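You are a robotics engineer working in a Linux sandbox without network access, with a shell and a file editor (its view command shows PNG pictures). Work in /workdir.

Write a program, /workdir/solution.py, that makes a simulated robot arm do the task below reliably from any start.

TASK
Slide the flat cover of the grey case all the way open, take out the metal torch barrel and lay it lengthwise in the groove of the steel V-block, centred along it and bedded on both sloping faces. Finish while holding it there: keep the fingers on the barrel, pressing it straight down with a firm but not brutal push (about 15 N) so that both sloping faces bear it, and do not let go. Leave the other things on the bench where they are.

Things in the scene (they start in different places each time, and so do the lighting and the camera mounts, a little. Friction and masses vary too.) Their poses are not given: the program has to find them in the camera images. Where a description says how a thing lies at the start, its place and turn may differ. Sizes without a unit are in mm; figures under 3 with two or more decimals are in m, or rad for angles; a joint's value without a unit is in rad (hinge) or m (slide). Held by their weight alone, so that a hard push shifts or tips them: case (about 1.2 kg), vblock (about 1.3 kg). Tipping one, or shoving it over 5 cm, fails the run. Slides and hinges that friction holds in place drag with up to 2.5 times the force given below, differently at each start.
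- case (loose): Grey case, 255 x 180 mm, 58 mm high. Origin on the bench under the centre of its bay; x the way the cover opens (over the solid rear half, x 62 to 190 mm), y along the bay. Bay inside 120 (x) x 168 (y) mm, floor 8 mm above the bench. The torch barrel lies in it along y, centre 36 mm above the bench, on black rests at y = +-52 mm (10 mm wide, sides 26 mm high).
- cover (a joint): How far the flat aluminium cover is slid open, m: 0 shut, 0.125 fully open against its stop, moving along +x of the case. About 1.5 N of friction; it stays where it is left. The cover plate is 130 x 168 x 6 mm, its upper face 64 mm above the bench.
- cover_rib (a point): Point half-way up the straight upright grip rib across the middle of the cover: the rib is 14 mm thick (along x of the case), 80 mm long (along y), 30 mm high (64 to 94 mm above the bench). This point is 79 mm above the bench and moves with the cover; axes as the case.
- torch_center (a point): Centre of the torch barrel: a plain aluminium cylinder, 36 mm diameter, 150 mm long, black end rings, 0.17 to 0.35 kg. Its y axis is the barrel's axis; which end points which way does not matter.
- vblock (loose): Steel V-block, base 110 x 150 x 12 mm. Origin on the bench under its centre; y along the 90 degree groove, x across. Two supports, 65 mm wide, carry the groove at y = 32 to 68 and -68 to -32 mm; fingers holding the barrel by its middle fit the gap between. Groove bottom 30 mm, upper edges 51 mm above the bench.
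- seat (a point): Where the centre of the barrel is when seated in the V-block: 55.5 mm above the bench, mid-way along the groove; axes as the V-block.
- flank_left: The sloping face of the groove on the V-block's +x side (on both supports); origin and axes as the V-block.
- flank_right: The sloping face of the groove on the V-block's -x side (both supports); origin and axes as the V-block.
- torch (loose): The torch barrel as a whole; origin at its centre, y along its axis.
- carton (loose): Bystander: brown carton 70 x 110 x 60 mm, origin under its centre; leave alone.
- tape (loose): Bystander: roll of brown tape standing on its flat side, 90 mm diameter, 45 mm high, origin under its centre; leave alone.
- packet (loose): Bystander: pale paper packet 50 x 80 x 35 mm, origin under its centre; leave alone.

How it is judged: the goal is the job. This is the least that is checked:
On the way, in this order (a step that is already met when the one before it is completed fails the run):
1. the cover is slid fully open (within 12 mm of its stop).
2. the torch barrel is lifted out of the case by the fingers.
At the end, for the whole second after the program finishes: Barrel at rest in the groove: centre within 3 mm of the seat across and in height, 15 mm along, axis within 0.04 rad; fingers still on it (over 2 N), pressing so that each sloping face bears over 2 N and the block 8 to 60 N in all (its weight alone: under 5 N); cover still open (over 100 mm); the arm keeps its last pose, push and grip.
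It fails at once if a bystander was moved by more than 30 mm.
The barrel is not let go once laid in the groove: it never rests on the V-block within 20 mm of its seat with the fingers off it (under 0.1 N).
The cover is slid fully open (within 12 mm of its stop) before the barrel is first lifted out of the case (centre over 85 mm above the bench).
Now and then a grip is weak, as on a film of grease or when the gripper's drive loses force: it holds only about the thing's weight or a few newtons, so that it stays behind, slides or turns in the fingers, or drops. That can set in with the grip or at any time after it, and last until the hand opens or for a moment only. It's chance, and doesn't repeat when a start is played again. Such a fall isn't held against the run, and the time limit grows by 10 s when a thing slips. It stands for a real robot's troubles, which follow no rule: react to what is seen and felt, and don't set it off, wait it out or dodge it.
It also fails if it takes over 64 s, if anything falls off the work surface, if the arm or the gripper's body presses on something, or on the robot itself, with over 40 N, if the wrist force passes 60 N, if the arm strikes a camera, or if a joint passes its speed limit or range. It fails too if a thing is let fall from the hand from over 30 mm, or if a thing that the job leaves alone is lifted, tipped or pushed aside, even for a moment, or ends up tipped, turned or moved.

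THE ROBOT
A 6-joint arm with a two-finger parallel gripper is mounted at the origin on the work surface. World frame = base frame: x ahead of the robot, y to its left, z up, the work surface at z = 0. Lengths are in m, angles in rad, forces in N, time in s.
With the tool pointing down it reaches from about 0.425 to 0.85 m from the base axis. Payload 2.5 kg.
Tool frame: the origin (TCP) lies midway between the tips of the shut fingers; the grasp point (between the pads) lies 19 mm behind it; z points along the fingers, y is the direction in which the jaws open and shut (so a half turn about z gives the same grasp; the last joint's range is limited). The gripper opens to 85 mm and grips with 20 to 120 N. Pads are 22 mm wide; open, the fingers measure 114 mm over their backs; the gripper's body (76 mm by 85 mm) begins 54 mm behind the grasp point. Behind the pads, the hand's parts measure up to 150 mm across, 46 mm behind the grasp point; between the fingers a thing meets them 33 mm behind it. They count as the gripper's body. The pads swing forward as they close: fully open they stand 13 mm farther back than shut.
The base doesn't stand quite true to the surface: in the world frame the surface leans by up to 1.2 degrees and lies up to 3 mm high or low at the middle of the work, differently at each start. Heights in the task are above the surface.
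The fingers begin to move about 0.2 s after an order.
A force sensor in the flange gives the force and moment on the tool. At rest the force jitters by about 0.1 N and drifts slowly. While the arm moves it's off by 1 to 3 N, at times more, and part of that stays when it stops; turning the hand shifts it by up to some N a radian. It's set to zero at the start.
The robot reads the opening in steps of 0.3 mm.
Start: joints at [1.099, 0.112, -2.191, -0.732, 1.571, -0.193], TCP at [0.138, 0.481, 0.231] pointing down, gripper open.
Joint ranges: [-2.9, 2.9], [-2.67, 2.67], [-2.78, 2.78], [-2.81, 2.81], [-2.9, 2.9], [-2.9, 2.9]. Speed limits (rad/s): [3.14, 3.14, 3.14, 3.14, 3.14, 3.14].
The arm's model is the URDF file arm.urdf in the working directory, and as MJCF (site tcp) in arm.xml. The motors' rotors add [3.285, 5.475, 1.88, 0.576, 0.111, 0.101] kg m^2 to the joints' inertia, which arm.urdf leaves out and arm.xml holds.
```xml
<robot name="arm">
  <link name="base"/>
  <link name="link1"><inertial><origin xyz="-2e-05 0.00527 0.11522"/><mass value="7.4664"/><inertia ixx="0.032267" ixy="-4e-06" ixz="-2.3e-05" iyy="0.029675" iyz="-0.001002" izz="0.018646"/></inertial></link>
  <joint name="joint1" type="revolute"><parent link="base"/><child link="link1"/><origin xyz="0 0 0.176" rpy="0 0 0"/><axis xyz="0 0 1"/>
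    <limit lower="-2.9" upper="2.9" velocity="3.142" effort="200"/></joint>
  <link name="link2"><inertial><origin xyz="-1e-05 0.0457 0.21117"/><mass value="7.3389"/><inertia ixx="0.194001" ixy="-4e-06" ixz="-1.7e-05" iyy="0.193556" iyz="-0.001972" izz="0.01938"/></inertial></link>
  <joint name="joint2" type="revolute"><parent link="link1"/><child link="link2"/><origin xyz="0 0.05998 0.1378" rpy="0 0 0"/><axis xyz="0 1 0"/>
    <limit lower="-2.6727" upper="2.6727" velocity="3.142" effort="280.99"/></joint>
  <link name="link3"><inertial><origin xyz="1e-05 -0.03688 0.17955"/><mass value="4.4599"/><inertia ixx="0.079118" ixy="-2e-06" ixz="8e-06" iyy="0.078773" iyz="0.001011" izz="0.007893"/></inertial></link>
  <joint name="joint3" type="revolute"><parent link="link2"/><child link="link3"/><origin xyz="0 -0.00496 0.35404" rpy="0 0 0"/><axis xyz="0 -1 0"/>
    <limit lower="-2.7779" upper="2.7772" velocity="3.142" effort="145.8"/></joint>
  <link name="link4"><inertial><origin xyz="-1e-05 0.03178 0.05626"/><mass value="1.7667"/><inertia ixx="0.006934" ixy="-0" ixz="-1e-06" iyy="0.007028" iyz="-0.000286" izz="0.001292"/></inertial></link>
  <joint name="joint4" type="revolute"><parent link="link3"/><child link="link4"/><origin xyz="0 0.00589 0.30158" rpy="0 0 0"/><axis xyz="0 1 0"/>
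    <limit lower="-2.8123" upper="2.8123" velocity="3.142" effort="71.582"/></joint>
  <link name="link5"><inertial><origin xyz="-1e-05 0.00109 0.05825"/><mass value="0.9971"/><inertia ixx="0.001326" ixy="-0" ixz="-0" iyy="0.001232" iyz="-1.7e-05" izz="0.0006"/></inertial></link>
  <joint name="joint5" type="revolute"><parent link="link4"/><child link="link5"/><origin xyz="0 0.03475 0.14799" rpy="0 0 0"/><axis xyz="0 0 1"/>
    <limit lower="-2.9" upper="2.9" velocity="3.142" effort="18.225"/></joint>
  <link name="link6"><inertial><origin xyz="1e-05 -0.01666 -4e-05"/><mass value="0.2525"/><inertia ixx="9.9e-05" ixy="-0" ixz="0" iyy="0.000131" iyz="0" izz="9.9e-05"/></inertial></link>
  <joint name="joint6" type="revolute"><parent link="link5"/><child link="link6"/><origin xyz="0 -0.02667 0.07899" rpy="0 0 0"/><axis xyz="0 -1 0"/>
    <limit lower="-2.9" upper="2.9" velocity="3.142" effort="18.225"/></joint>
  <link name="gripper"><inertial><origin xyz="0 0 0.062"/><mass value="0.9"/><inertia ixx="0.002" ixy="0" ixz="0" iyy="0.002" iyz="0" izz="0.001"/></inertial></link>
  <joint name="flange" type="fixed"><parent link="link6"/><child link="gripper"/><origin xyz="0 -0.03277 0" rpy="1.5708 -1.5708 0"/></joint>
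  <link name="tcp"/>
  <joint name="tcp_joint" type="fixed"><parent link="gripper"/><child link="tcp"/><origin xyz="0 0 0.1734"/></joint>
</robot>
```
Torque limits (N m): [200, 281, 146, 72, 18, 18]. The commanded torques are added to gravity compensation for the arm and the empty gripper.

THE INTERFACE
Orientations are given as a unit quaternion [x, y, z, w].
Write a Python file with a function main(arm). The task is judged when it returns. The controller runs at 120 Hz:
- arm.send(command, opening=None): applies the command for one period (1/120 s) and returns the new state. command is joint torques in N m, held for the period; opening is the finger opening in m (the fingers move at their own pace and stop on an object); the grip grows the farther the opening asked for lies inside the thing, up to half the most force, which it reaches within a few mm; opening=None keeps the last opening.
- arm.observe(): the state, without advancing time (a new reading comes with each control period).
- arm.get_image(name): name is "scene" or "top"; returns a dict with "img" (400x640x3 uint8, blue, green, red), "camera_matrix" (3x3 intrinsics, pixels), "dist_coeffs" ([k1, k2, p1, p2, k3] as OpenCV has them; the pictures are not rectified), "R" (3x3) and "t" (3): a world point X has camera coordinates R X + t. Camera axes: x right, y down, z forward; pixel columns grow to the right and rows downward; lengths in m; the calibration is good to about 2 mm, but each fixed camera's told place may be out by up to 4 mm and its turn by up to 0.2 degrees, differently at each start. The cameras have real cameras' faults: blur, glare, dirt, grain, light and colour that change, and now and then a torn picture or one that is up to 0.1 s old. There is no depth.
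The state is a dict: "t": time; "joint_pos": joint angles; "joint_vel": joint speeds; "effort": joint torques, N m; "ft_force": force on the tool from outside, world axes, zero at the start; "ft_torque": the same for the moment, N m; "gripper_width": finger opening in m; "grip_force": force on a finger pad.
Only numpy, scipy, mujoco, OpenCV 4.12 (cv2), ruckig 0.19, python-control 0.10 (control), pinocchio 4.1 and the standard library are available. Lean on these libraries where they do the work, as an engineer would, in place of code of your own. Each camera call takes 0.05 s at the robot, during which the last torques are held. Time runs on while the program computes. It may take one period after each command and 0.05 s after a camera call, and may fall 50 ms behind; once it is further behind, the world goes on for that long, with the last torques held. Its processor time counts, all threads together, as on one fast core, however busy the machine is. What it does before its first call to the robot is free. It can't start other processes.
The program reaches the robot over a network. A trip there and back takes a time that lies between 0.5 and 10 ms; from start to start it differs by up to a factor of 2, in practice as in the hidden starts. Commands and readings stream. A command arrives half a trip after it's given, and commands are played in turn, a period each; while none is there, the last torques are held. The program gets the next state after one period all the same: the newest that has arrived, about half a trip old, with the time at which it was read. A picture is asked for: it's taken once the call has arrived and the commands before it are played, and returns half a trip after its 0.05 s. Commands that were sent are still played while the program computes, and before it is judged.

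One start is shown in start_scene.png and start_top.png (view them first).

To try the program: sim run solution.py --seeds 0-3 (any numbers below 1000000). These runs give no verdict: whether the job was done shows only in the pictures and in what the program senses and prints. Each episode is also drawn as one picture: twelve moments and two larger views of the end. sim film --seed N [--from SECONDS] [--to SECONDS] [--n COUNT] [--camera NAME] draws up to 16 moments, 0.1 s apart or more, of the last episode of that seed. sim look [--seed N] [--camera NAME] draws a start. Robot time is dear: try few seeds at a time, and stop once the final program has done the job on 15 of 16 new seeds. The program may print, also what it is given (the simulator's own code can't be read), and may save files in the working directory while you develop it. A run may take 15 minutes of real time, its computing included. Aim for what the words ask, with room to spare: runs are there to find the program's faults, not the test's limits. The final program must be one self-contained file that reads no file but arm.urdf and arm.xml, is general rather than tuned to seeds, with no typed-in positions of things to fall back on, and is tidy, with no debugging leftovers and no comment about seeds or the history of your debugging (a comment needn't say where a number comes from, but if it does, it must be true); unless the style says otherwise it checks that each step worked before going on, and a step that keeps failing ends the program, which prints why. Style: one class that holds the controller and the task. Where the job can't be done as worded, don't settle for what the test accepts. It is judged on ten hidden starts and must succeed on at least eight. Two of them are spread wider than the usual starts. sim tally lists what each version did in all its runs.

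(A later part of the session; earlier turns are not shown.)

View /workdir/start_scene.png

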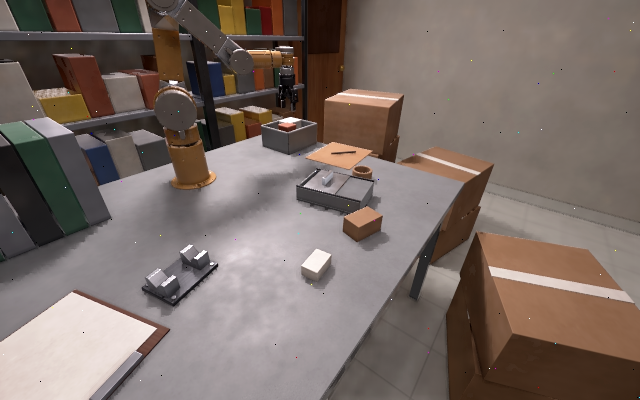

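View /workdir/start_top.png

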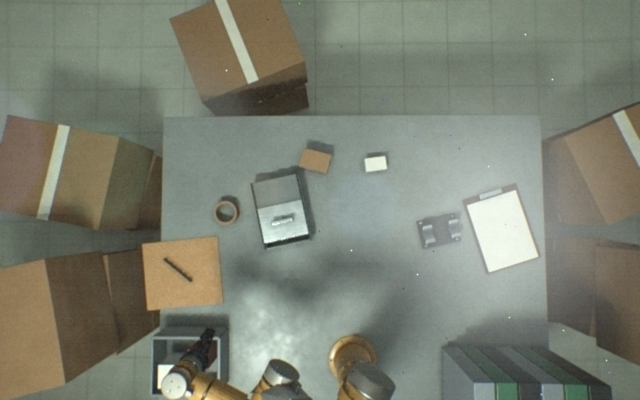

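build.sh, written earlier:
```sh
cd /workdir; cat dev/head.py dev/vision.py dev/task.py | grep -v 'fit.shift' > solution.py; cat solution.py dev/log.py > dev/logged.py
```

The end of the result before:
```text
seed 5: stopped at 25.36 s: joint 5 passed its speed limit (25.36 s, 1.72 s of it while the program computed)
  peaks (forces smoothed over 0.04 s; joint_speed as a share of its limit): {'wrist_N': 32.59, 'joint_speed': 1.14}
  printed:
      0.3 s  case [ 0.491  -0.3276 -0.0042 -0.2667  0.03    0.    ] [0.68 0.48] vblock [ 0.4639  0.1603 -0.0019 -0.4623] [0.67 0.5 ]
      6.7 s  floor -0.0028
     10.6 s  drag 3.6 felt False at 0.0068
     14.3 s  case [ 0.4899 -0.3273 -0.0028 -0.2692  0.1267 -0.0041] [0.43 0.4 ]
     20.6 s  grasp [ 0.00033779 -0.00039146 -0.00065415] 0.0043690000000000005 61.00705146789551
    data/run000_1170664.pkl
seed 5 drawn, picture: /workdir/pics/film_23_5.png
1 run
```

```bash
cd /workdir; cat > dev/plot.py <<'E'
import pickle,glob,sys,numpy as np,pinocchio as pin,matplotlib.pyplot as P
exec(open('solution.py').read())
def loadrun(k):
    D=pickle.load(open(glob.glob('data/run%03d*'%k)[0],'rb')); L=D['L'][25:]
    m=pin.buildModelFromUrdf('arm.urdf'); d=m.createData(); B=pin.SE3(D['bench'])
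    g=lambda k:np.array([l[0][k] for l in L]); out={k:g(k) for k in L[0][0]}
    ps=[]
    for q in out['joint_pos']:
        pin.framesForwardKinematics(m,d,q); h=B.inverse()*d.oMf[m.getFrameId('tcp')]
        r=pin.rpy.matrixToRpy(h.rotation@TorchJob.DOWN.T); ps.append(np.r_[h.translation-.019*h.rotation[:,2],r[2],r[0]])
    out['pose']=np.array(ps); out['goal']=np.array([l[3] for l in L]); out['qref']=np.array([l[4] for l in L]); out['tau']=np.array([l[1] for l in L]); out['open']=np.array([l[2] for l in L])
    Z=np.array([l[5] for l in L]); R=np.array([turn(y) for y in out['goal'][:,3]])
    out['F']=np.einsum('ni,nij->nj',out['ft_force']@B.rotation-Z[:,:3],R); out['M']=np.einsum('ni,nij->nj',out['ft_torque']@B.rotation-Z[:,3:],R)
    out['R']=R; out['D']=D
    return out
if __name__=='__main__':
    o=loadrun(int(sys.argv[1])); t=o['t']; a,b=(float(x) for x in sys.argv[2:4]) if len(sys.argv)>2 else (0,99); s=(t>a)&(t<b); t=t[s]
    f,ax=P.subplots(8,1,figsize=(18,17),sharex=True)
    ax[0].plot(t,o['F'][s]); ax[0].set_ylabel('F'); ax[1].plot(t,(o['M']+np.cross([0,0,.1544],o['F']))[s]); ax[1].set_ylabel('M grasp')
    ax[2].plot(t,1e3*np.einsum('ni,nij->nj',(o['goal']-o['pose'])[:,:3],o['R'])[s]); ax[2].set_ylabel('err mm')
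    ax[3].plot(t,1e3*(o['pose'][s,2]-o['D']['floor'])); ax[3].set_ylabel('z')
    ax[4].plot(t,1e3*o['gripper_width'][s],t,o['grip_force'][s],t,1e3*o['open'][s]); ax[5].plot(t,o['joint_vel'][s]); ax[5].set_ylabel('qd')
    ax[6].plot(t,1e3*((o['pose'][s,:3]-o['pose'][s][-1,:3])@o['R'][s][-1])[:,:2]); ax[6].set_ylabel('xy'); ax[7].plot(t,o['pose'][s,3:]-[o['pose'][s][-1,3],0]); ax[7].set_ylabel('yaw tilt')
    for x in ax: x.grid()
    P.tight_layout();P.savefig('pics/a.png',dpi=90)
E
python dev/plot.py 0
```

View /workdir/pics/a.png

View /workdir/pics/film_23_5.png

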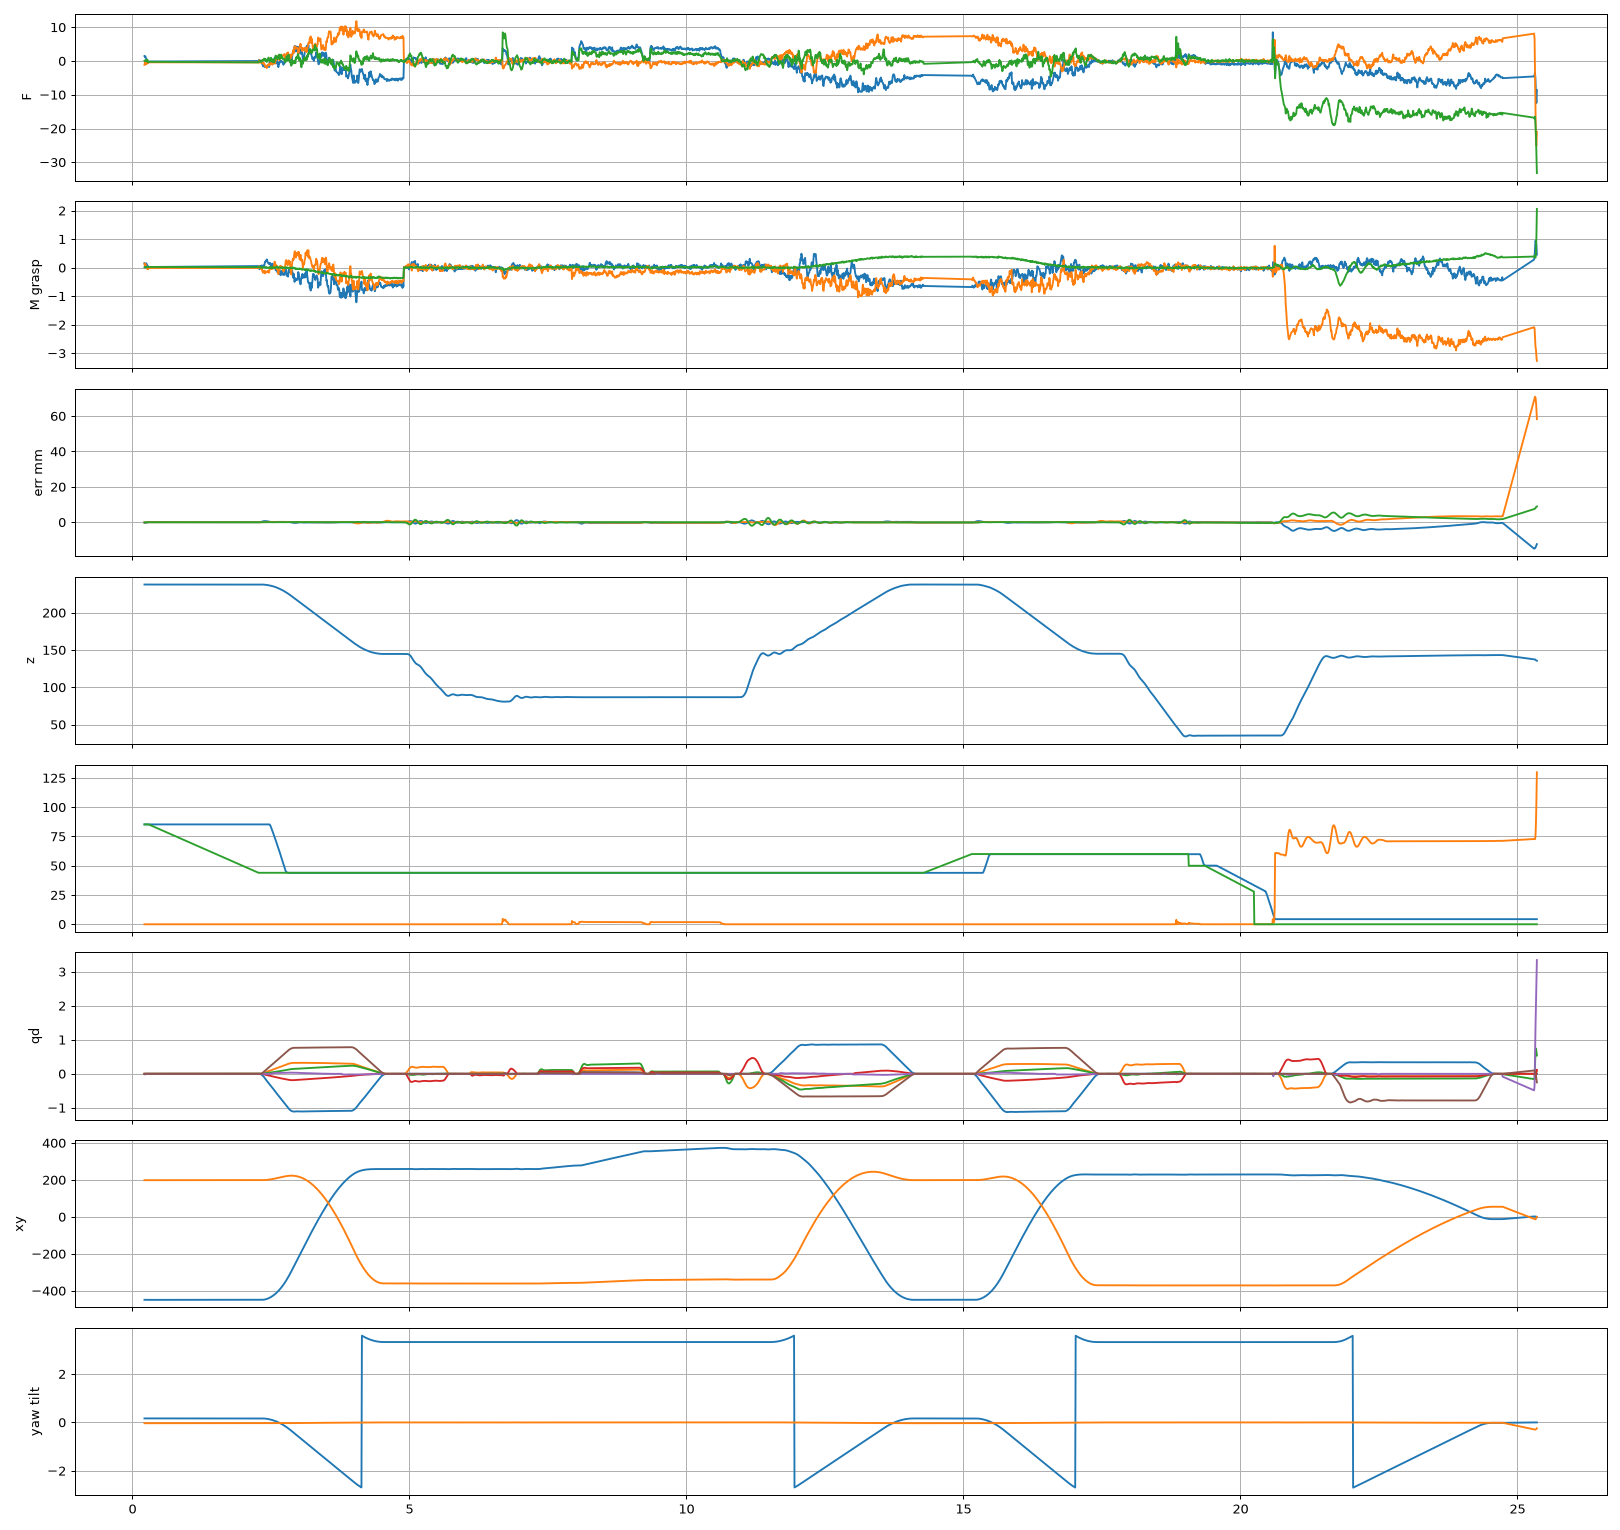

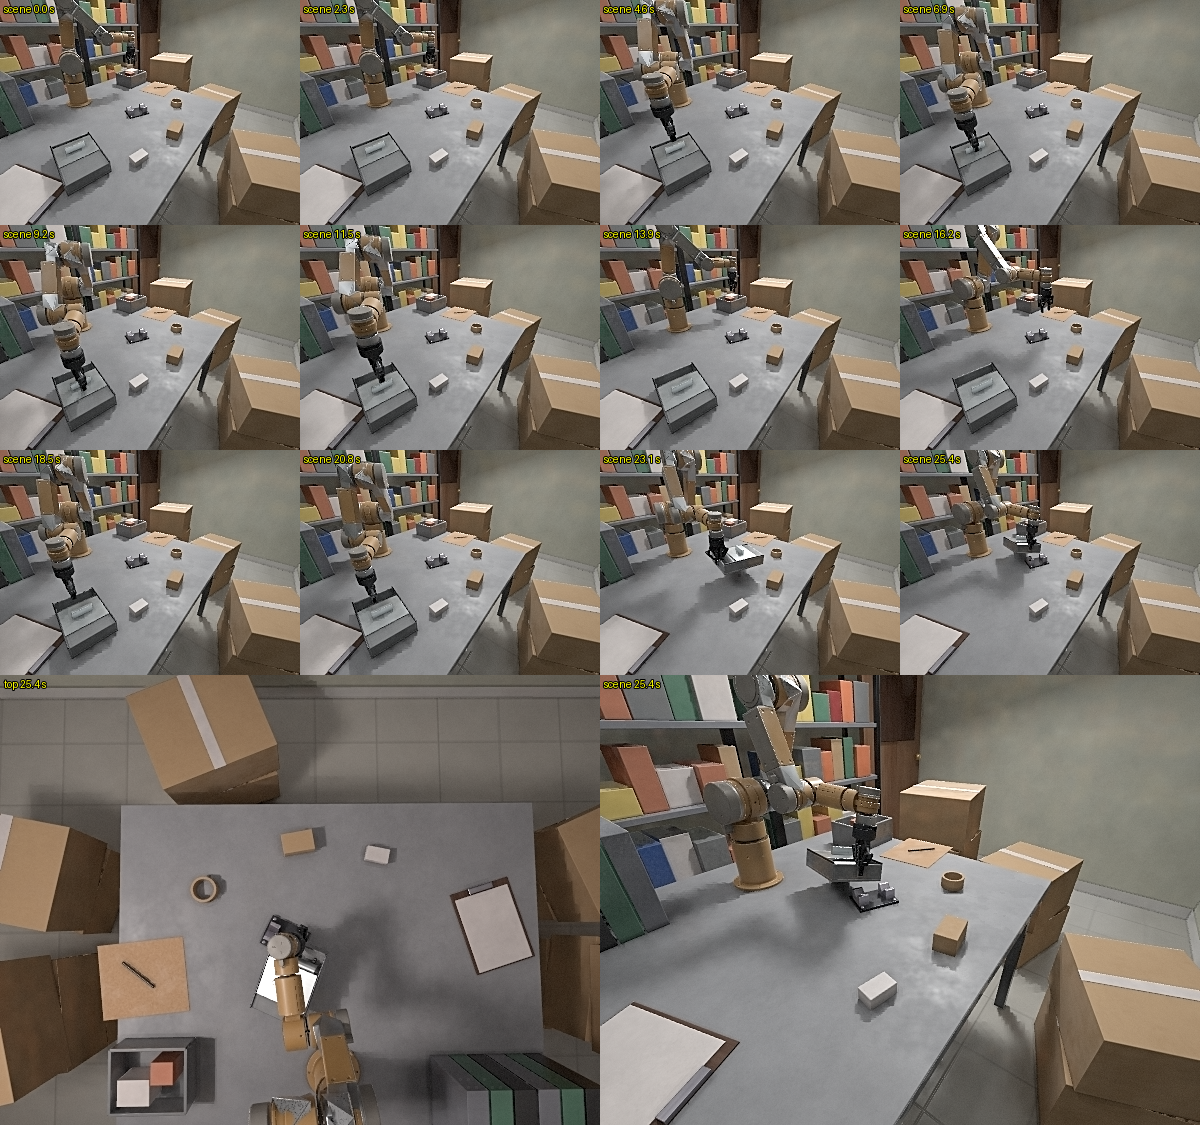

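```bash
cd /workdir; cat > dev/t4.py <<'E'
exec(open('dev/tv.py').read().split("if __name__")[0])
def looks(k):
    D=pickle.load(open(glob.glob('data/run%03d*'%k)[0],'rb')); B=pin.SE3(D['bench']); G={}
    for i,n,r in D['I']: G.setdefault(i,{}).setdefault(n,[]).append(r)
    return D,[[make_view(g[n],B) for n in ('top','scene')] for g in G.values()]
if __name__=='__main__':
    D,VV=looks(int(sys.argv[1])); c=D['case']
    cv2.imwrite('pics/a.png',np.hstack([overlay(VV[1][i],case_shape(c),np.zeros(2),840,70) for i in (0,1)]))
E
python dev/t4.py 0
```

View /workdir/pics/a.png

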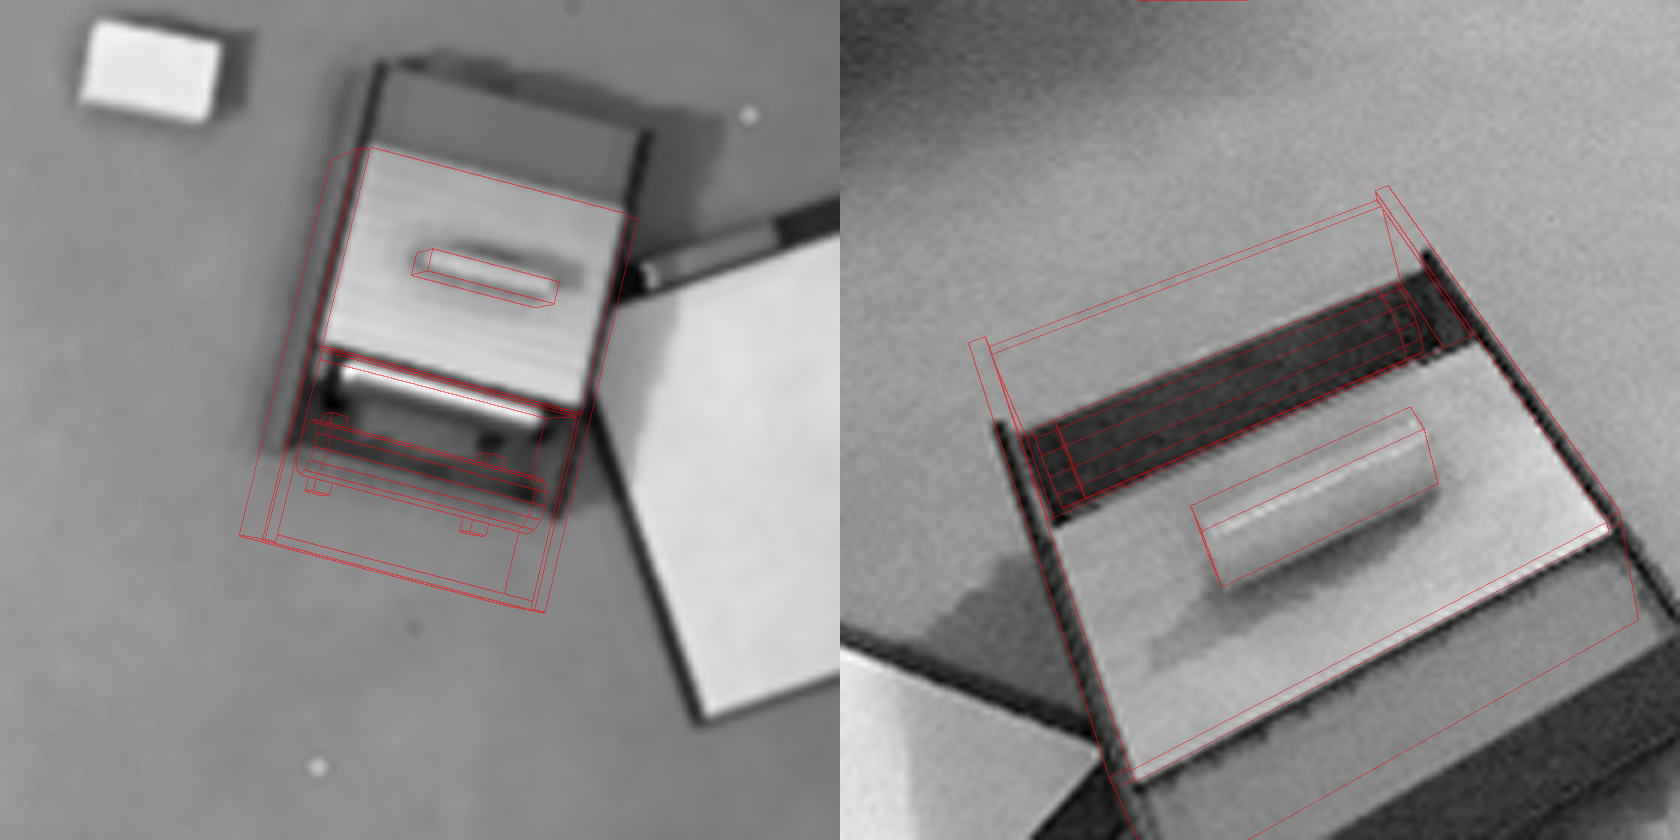

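```bash
cd /workdir; python dev/plot.py 0 4.6 12.5
```

View /workdir/pics/a.png

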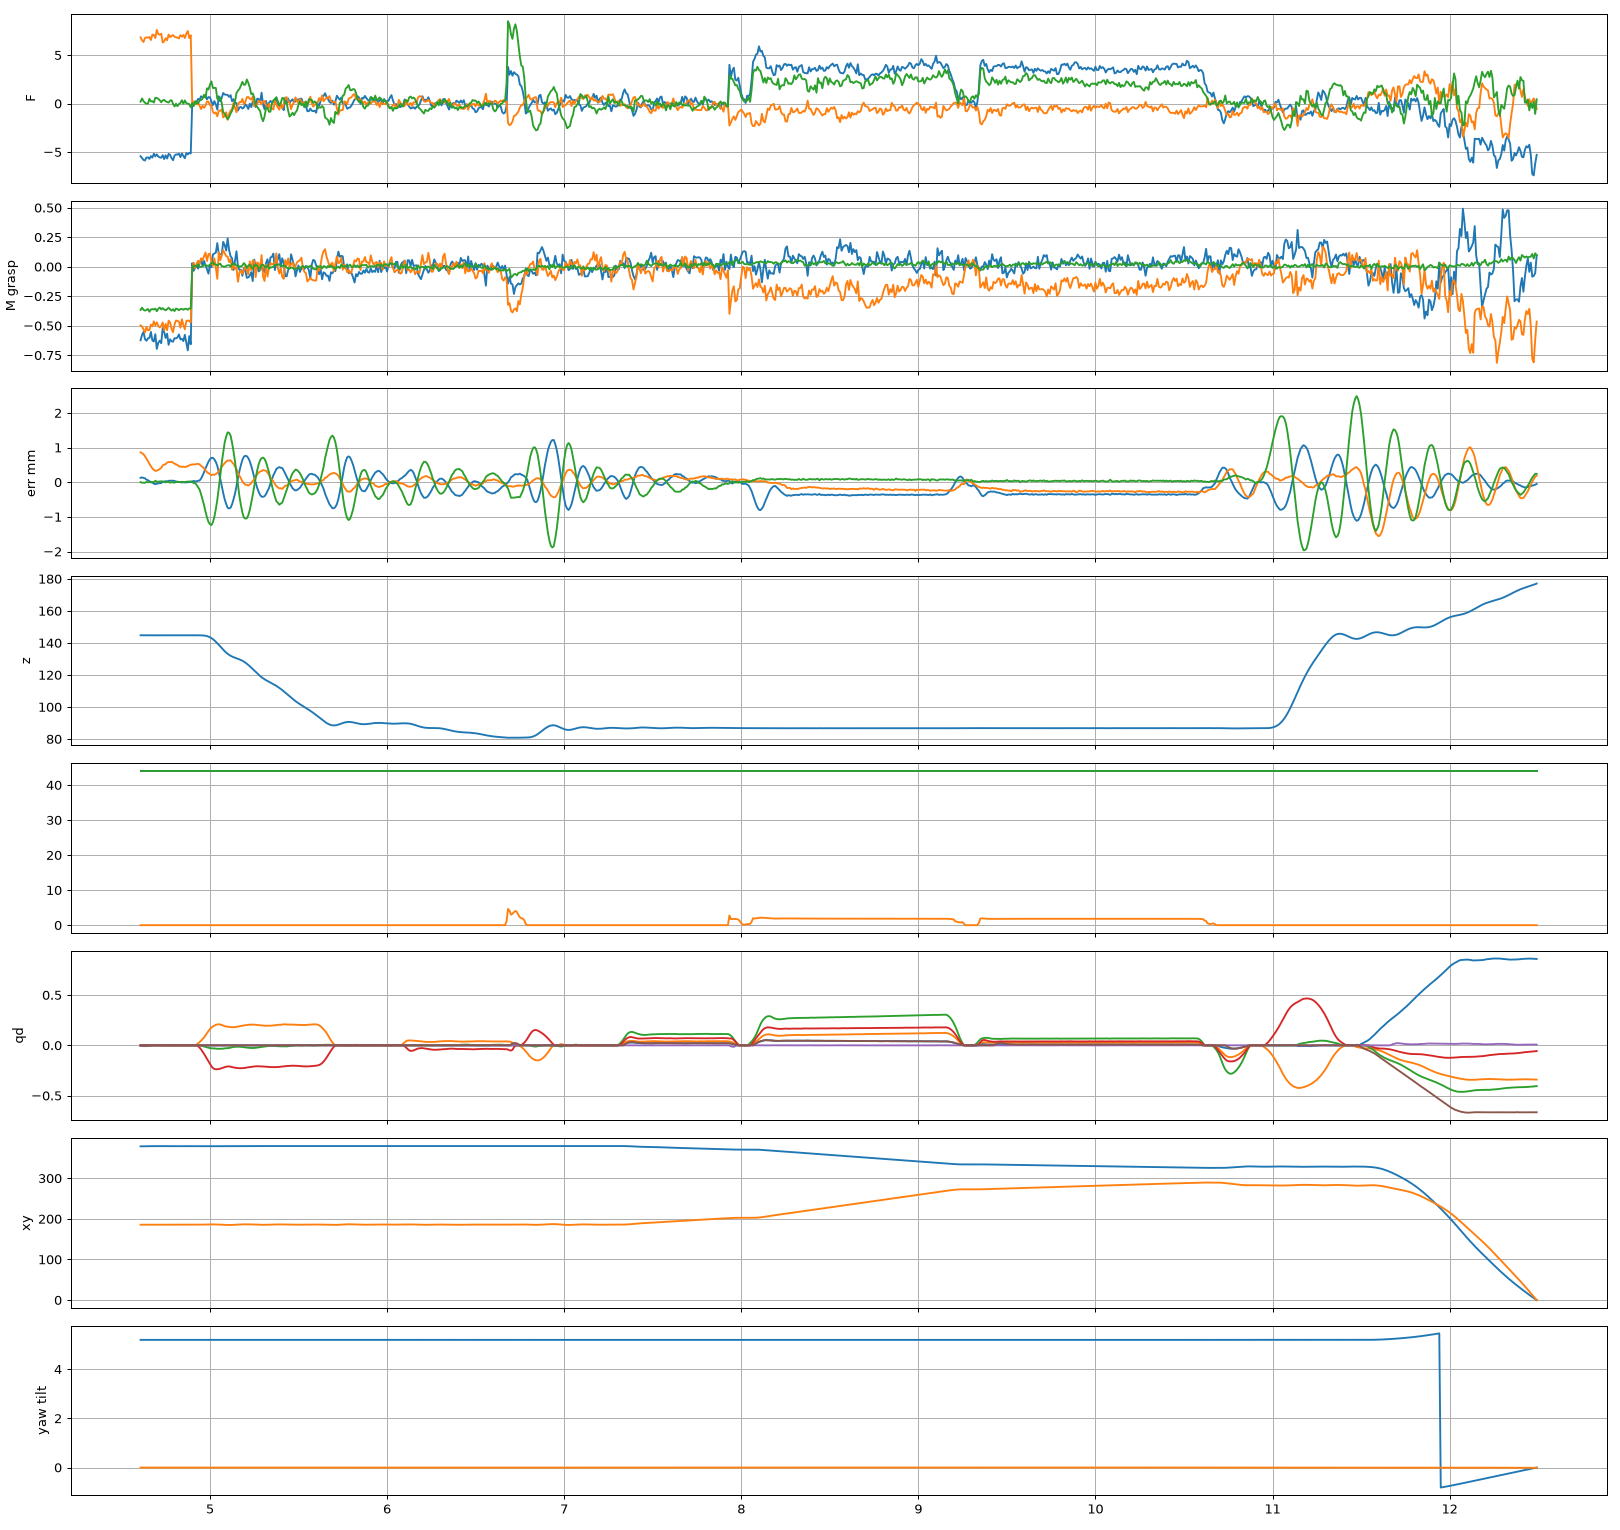

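```bash
cd /workdir; cat > dev/p2.py <<'E'
import sys; sys.path.insert(0,'dev')
from plot import *
o=loadrun(int(sys.argv[1])); t=o['t']; a,b=map(float,sys.argv[2:4]); s=(t>a)&(t<b); t=t[s]
f,ax=P.subplots(3,5,figsize=(20,12))
for j in range(5):
    q=o['joint_pos'][s,j]; v=o['joint_vel'][s,j]
    ax[0,j].plot(t,v,t,np.gradient(q,t),t,np.gradient(o['qref'][s,j],t)); ax[1,j].plot(t,1e3*(o['qref'][s,j]-q),t,1e3*(q-q[0]-np.cumsum(v)/120)); ax[2,j].plot(t,o['tau'][s,j],t,o['effort'][s,j]-o['effort'][s,j][0])
P.tight_layout();P.savefig('pics/a.png',dpi=90)
E
python dev/p2.py 0 10.7 12.5
```

View /workdir/pics/a.png

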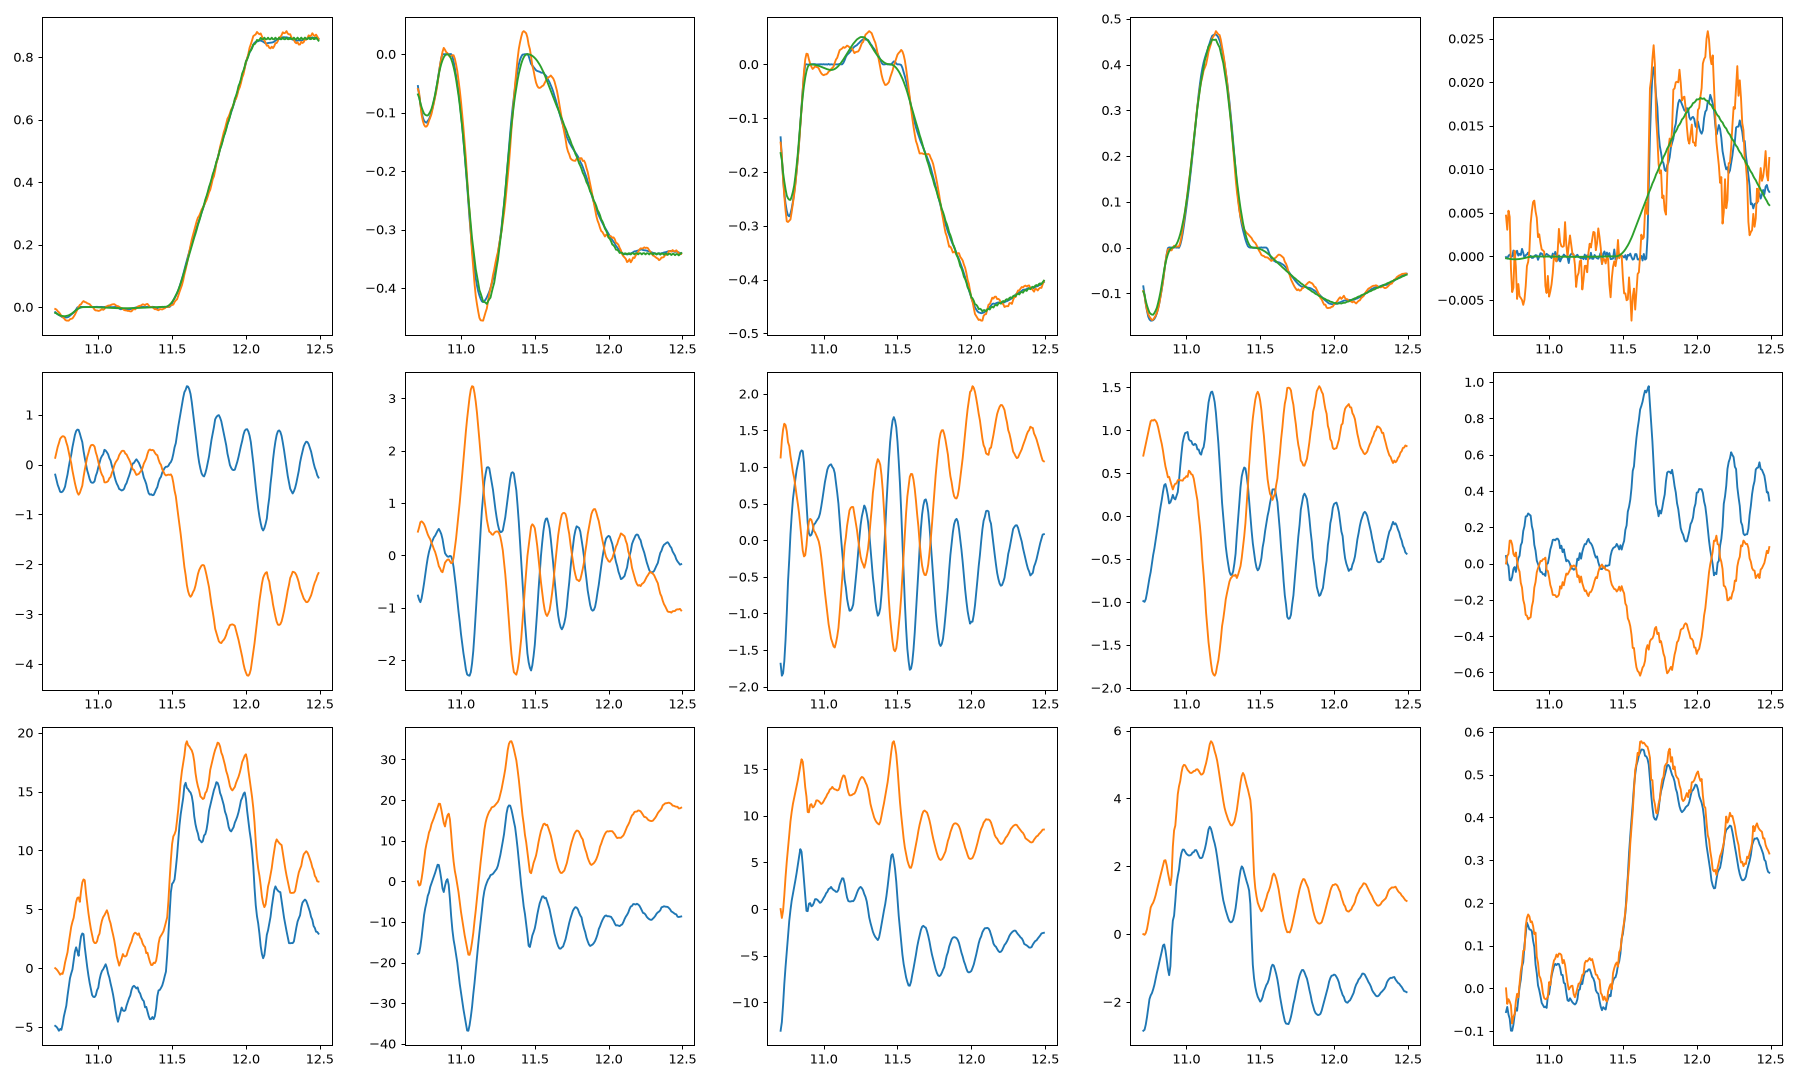

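```bash
cd /workdir; python - <<'E'
s=open('dev/task.py').read()
def rep(a,b):
    global s
    assert s.count(a)==1,a
    s=s.replace(a,b)
def between(a,b,new):
    global s
    i,j=s.index(a),s.index(b); s=s[:i]+new+s[j:]
rep('''        self.home_wrist = self.q_ref[5]
        self.push = 0.0
''','''        self.motor_angles = self.q_ref.copy()
        self.load = self.payload = 0.0
''')
between("    def send(self","    def step(",'''    def send(self, torque):
        """Apply a torque, on top of what carries the payload and bears down with the load."""
        before = self.state
        torque = torque + (self.payload - self.load) * self.jacobian(before["joint_pos"])[2]
        self.state = now = self.arm.send(np.clip(torque, -self.TORQUE_LIMIT, self.TORQUE_LIMIT), self.opening)
        wrench = np.array([now["ft_force"], now["ft_torque"]]) @ self.bench.rotation
        self.raw_wrench += 0.25 * (wrench.ravel() - self.raw_wrench)
        # The joints are springy: angles are read at the links, speeds at the motors. Feedback
        # on the motors' angles damps that spring; the links' angles take over at low frequency.
        dt = now["t"] - before["t"]
        self.motor_angles += dt * (before["joint_vel"] + now["joint_vel"]) / 2
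        self.motor_angles += min(dt / 0.2, 1) * (now["joint_pos"] - self.motor_angles)

''')
rep("error = self.q_ref - q\n","error = self.q_ref - self.motor_angles\n")
rep("self.send(torque + self.push_torque())","self.send(torque)")
between("    def move(self","    def move_to_height",'''    def move(self, target, speed, stop=None, arc=False, load=None):
        """Move in a line, or in an arc about the base. Brakes and returns False once stop() holds.

        With a load, the hand bears down on the way and gives way to forces across the jaws' axis.
        """
        def polar(p):
            return np.r_[np.hypot(p[0], p[1]), np.arctan2(p[1], p[0]), p[2:]]

        start, end = (polar(p) if arc else np.array(p) for p in (self.goal, target))
        scale = [1, start[0] if arc else 1, 1, 0.3, 0.3]
        length = max(np.linalg.norm((end - start) * scale), 0.1 * MM)
        timing, given, result = Ruckig(1, DT), InputParameter(1), OutputParameter(1)
        given.target_position, given.max_velocity = [length], [speed]
        given.max_acceleration, given.max_jerk = [1.5], [7.5]
        free, status, last = True, Result.Working, self.goal
        while status == Result.Working:
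            if free and stop is not None and stop():
                free = False
                given.control_interface = ControlInterface.Velocity
                given.max_acceleration, given.max_jerk = [3.0], [200.0]
            status = timing.update(given, result)
            result.pass_to_input(given)
            p = start + (end - start) * result.new_position[0] / length
            if arc:
                p[:2] = p[0] * np.cos(p[1]), p[0] * np.sin(p[1])
            self.goal, last = self.goal + p - last, p
            if load is None:
                self.step()
            else:
                self.give_way(load, axes=(0, 1, 1, 0, 0))
        return free

''')
between("    def yield_step","    def set_opening",'''    def give_way(self, load, axes=(1, 1, 1, 1, 1)):
        """One period of yielding to forces and moments, while bearing down with the load."""
        def beyond(value, band):
            return value - np.clip(value, -band, band)

        self.load += np.clip(load - self.load, -50 * DT, 35 * DT)
        force, moment = self.wrench()
        speed = np.clip(np.r_[1.5 * beyond(force[:2], 0.5), force[2] - self.load], -15, 15) * MM
        spin = np.clip([0.08 * beyond(moment[2], 0.04), 0.06 * beyond(moment[0], 0.15)], -0.1, 0.1)
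        self.goal = self.goal + DT * np.r_[turn(self.goal[3]) @ (speed * axes[:3]), spin * axes[3:]]
        self.step()

    def bear_down(self, load, seconds, axes=(1, 1, 1, 1, 1)):
        for _ in range(round(seconds / DT)):
            self.give_way(load, axes)

    def close_on(self, width):
        """Close slowly, letting the thing centre the hand, then grip fully."""
        self.opening = width + 14 * MM
        self.tare()
        while self.opening > width - 4 * MM:
            self.opening -= 22 * MM * DT
            self.give_way(0, axes=(1, 0, 0, 1, 0))
        self.opening = 0.0
        self.bear_down(0, 0.45, axes=(1, 0, 0, 1, 0))
        return abs(self.state["gripper_width"] - width) < 3 * MM

''')
between("    def review_case","    # ------------------------------------------------------------ the job",'''    def review_case(self, views):
        self.case, share = find_case(views, self.floor, self.case)
        self.report(f"case {self.case.round(4)} {share.round(2)}")

''')
between("        self.move_to_height(COVER_TOP + self.tip_reach() + 6","    def open_cover",'''        self.move_to_height(COVER_TOP + self.TIP + 2 * MM, 0.05)
        p0 = self.pose()
        if not self.close_on(RIB_THICKNESS):
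            self.report("the fingers missed the rib")
            return
        self.report(f"rib {(self.pose() - p0)[:3] @ along:.4f} {self.state['gripper_width']}")
        self.bear_down(22, 0.8, axes=(1, 1, 1, 0, 0))

        def drag():
            return -(turn(self.goal[3]) @ self.wrench()[0]) @ along

        heading = np.r_[along, 0, 0]
        travel = COVER_TRAVEL - self.case[4]
        end = self.pose() + heading * travel
        drags = []

        def sliding_jams():
            drags.append(drag())
            return drags[-1] > 10

        if self.move(self.goal + heading * (travel - 10 * MM), 0.07, sliding_jams, load=22):
            limit = np.median(drags) + 3
            felt = not self.move(self.goal + heading * 17 * MM, 0.015, lambda: drag() > limit, load=22)
            self.report(f"drag {np.median(drags):.1f} felt {felt} at {(self.pose() - end)[:3] @ along:.4f} origin {self.pose()[:2]-along[:2]*COVER_TRAVEL}")
        self.bear_down(0, 0.5, axes=(1, 1, 1, 0, 0))

''')
rep('''            self.withdraw()
            self.review_case(self.look(), COVER_TRAVEL)''','''            self.set_opening(44 * MM)
            self.withdraw()
            self.review_case(self.look())''')
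between("        self.opening = 50 * MM","def main",'''        ok = self.close_on(2 * BARREL_RADIUS)
        self.report(f"grasp {(self.pose()[:3] - centre) @ turn(yaw)} {self.state['gripper_width']} {self.state['grip_force']}")
        z = self.pose()[2]
        self.bear_down(15, 0.8, axes=(1, 1, 1, 0, 0))
        self.report(f"proof {self.pose()[2] - z}")
        self.bear_down(0, 0.4, axes=(1, 1, 1, 0, 0))
        return ok

    def seat(self):
        self.move_to_height(SEAT_HEIGHT + 14 * MM, 0.1)
        self.tare()
        self.move_to_height(SEAT_HEIGHT - 3 * MM, 0.015, self.feels(3))
        for load, seconds in ((6, 1.2), (17.5, 1.5)):
            self.bear_down(load, seconds)
            self.report(f"seat {(self.pose()[:3] - self.vblock[:3]) @ turn(self.vblock[3])} {self.pose()[2]-self.floor} {self.pose()[3]-self.vblock[3], self.pose()[4]} {self.wrench()}")
        for _ in range(120):
            self.send(np.zeros(6))
        self.report(f"seat {self.wrench()}")

    def run(self):
        self.survey()
        self.open_cover()
        rot = turn(self.case[3])
        if not self.grasp(self.case[:3] + rot @ [0, self.case[5], REST_HEIGHT], self.case[3]):
            raise RuntimeError("missed")
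        self.payload = self.BARREL_WEIGHT
        self.move_to_height(self.TRAVEL_HEIGHT, 0.15)
        self.move(self.above(self.vblock, self.vblock[3]), 0.4, arc=True)
        self.look()
        self.seat()


''')
open('dev/task.py','w').write(s)
s=open('dev/vision.py').read()
between("def find_case","def find_vblock",'''def find_case(views, floor=0.0, before=None):
    """The case's parameters; once it has been seen before, its way round and the floor are known."""
    guesses = []
    for _, x, y, yaw in search(views, CASE_EDGES, 2):
        for way in (yaw, yaw + np.pi):
            if before is None or np.cos(way - before[3]) > 0:
                origin = np.array([x, y, floor]) - turn(way)[:, 0] * CASE_MIDDLE
                guesses.append(max((np.r_[origin, way, ajar * MM, 0] for ajar in range(5, 126, 15)),
                                   key=lambda g: likeness(views, case_shape, g)))
    spread = [0.02, 0.02, 0.003 if before is None else 0.001, 0.1, 0.02, 0.005]
    return best_fit(views, case_shape, guesses, spread)


''')
open('dev/vision.py','w').write(s)
E
sh dev/build.sh; sim run dev/logged.py --seeds 5; python dev/plot.py 1
```

View /workdir/pics/a.png

```text
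seed 5: ran (22.82 s, 3.48 s of it while the program computed)
  peaks (forces smoothed over 0.04 s; joint_speed as a share of its limit): {'wrist_N': 39.9, 'joint_speed': 0.36}
  printed:
      0.3 s  case [ 6.1740e-01 -3.6220e-01 -3.8000e-03  2.8746e+00  1.0010e-01  2.6000e-03] [0.68 0.5 ] vblock [ 0.4639  0.1603 -0.0019 -0.461 ] [0.67 0.5 ]
      7.8 s  floor -0.0028
      9.7 s  rib -0.0006 0.013107
     12.0 s  drag 3.9 felt True at 0.0060 origin [ 0.61260798 -0.36075029]
     16.2 s  case [ 0.6167 -0.3624 -0.0032  2.8691  0.1305  0.0035] [0.66 0.42]
    stopped: missed
    data/run001_1170664.pkl
seed 5 drawn, picture: /workdir/pics/film_24_5.png
1 run
```

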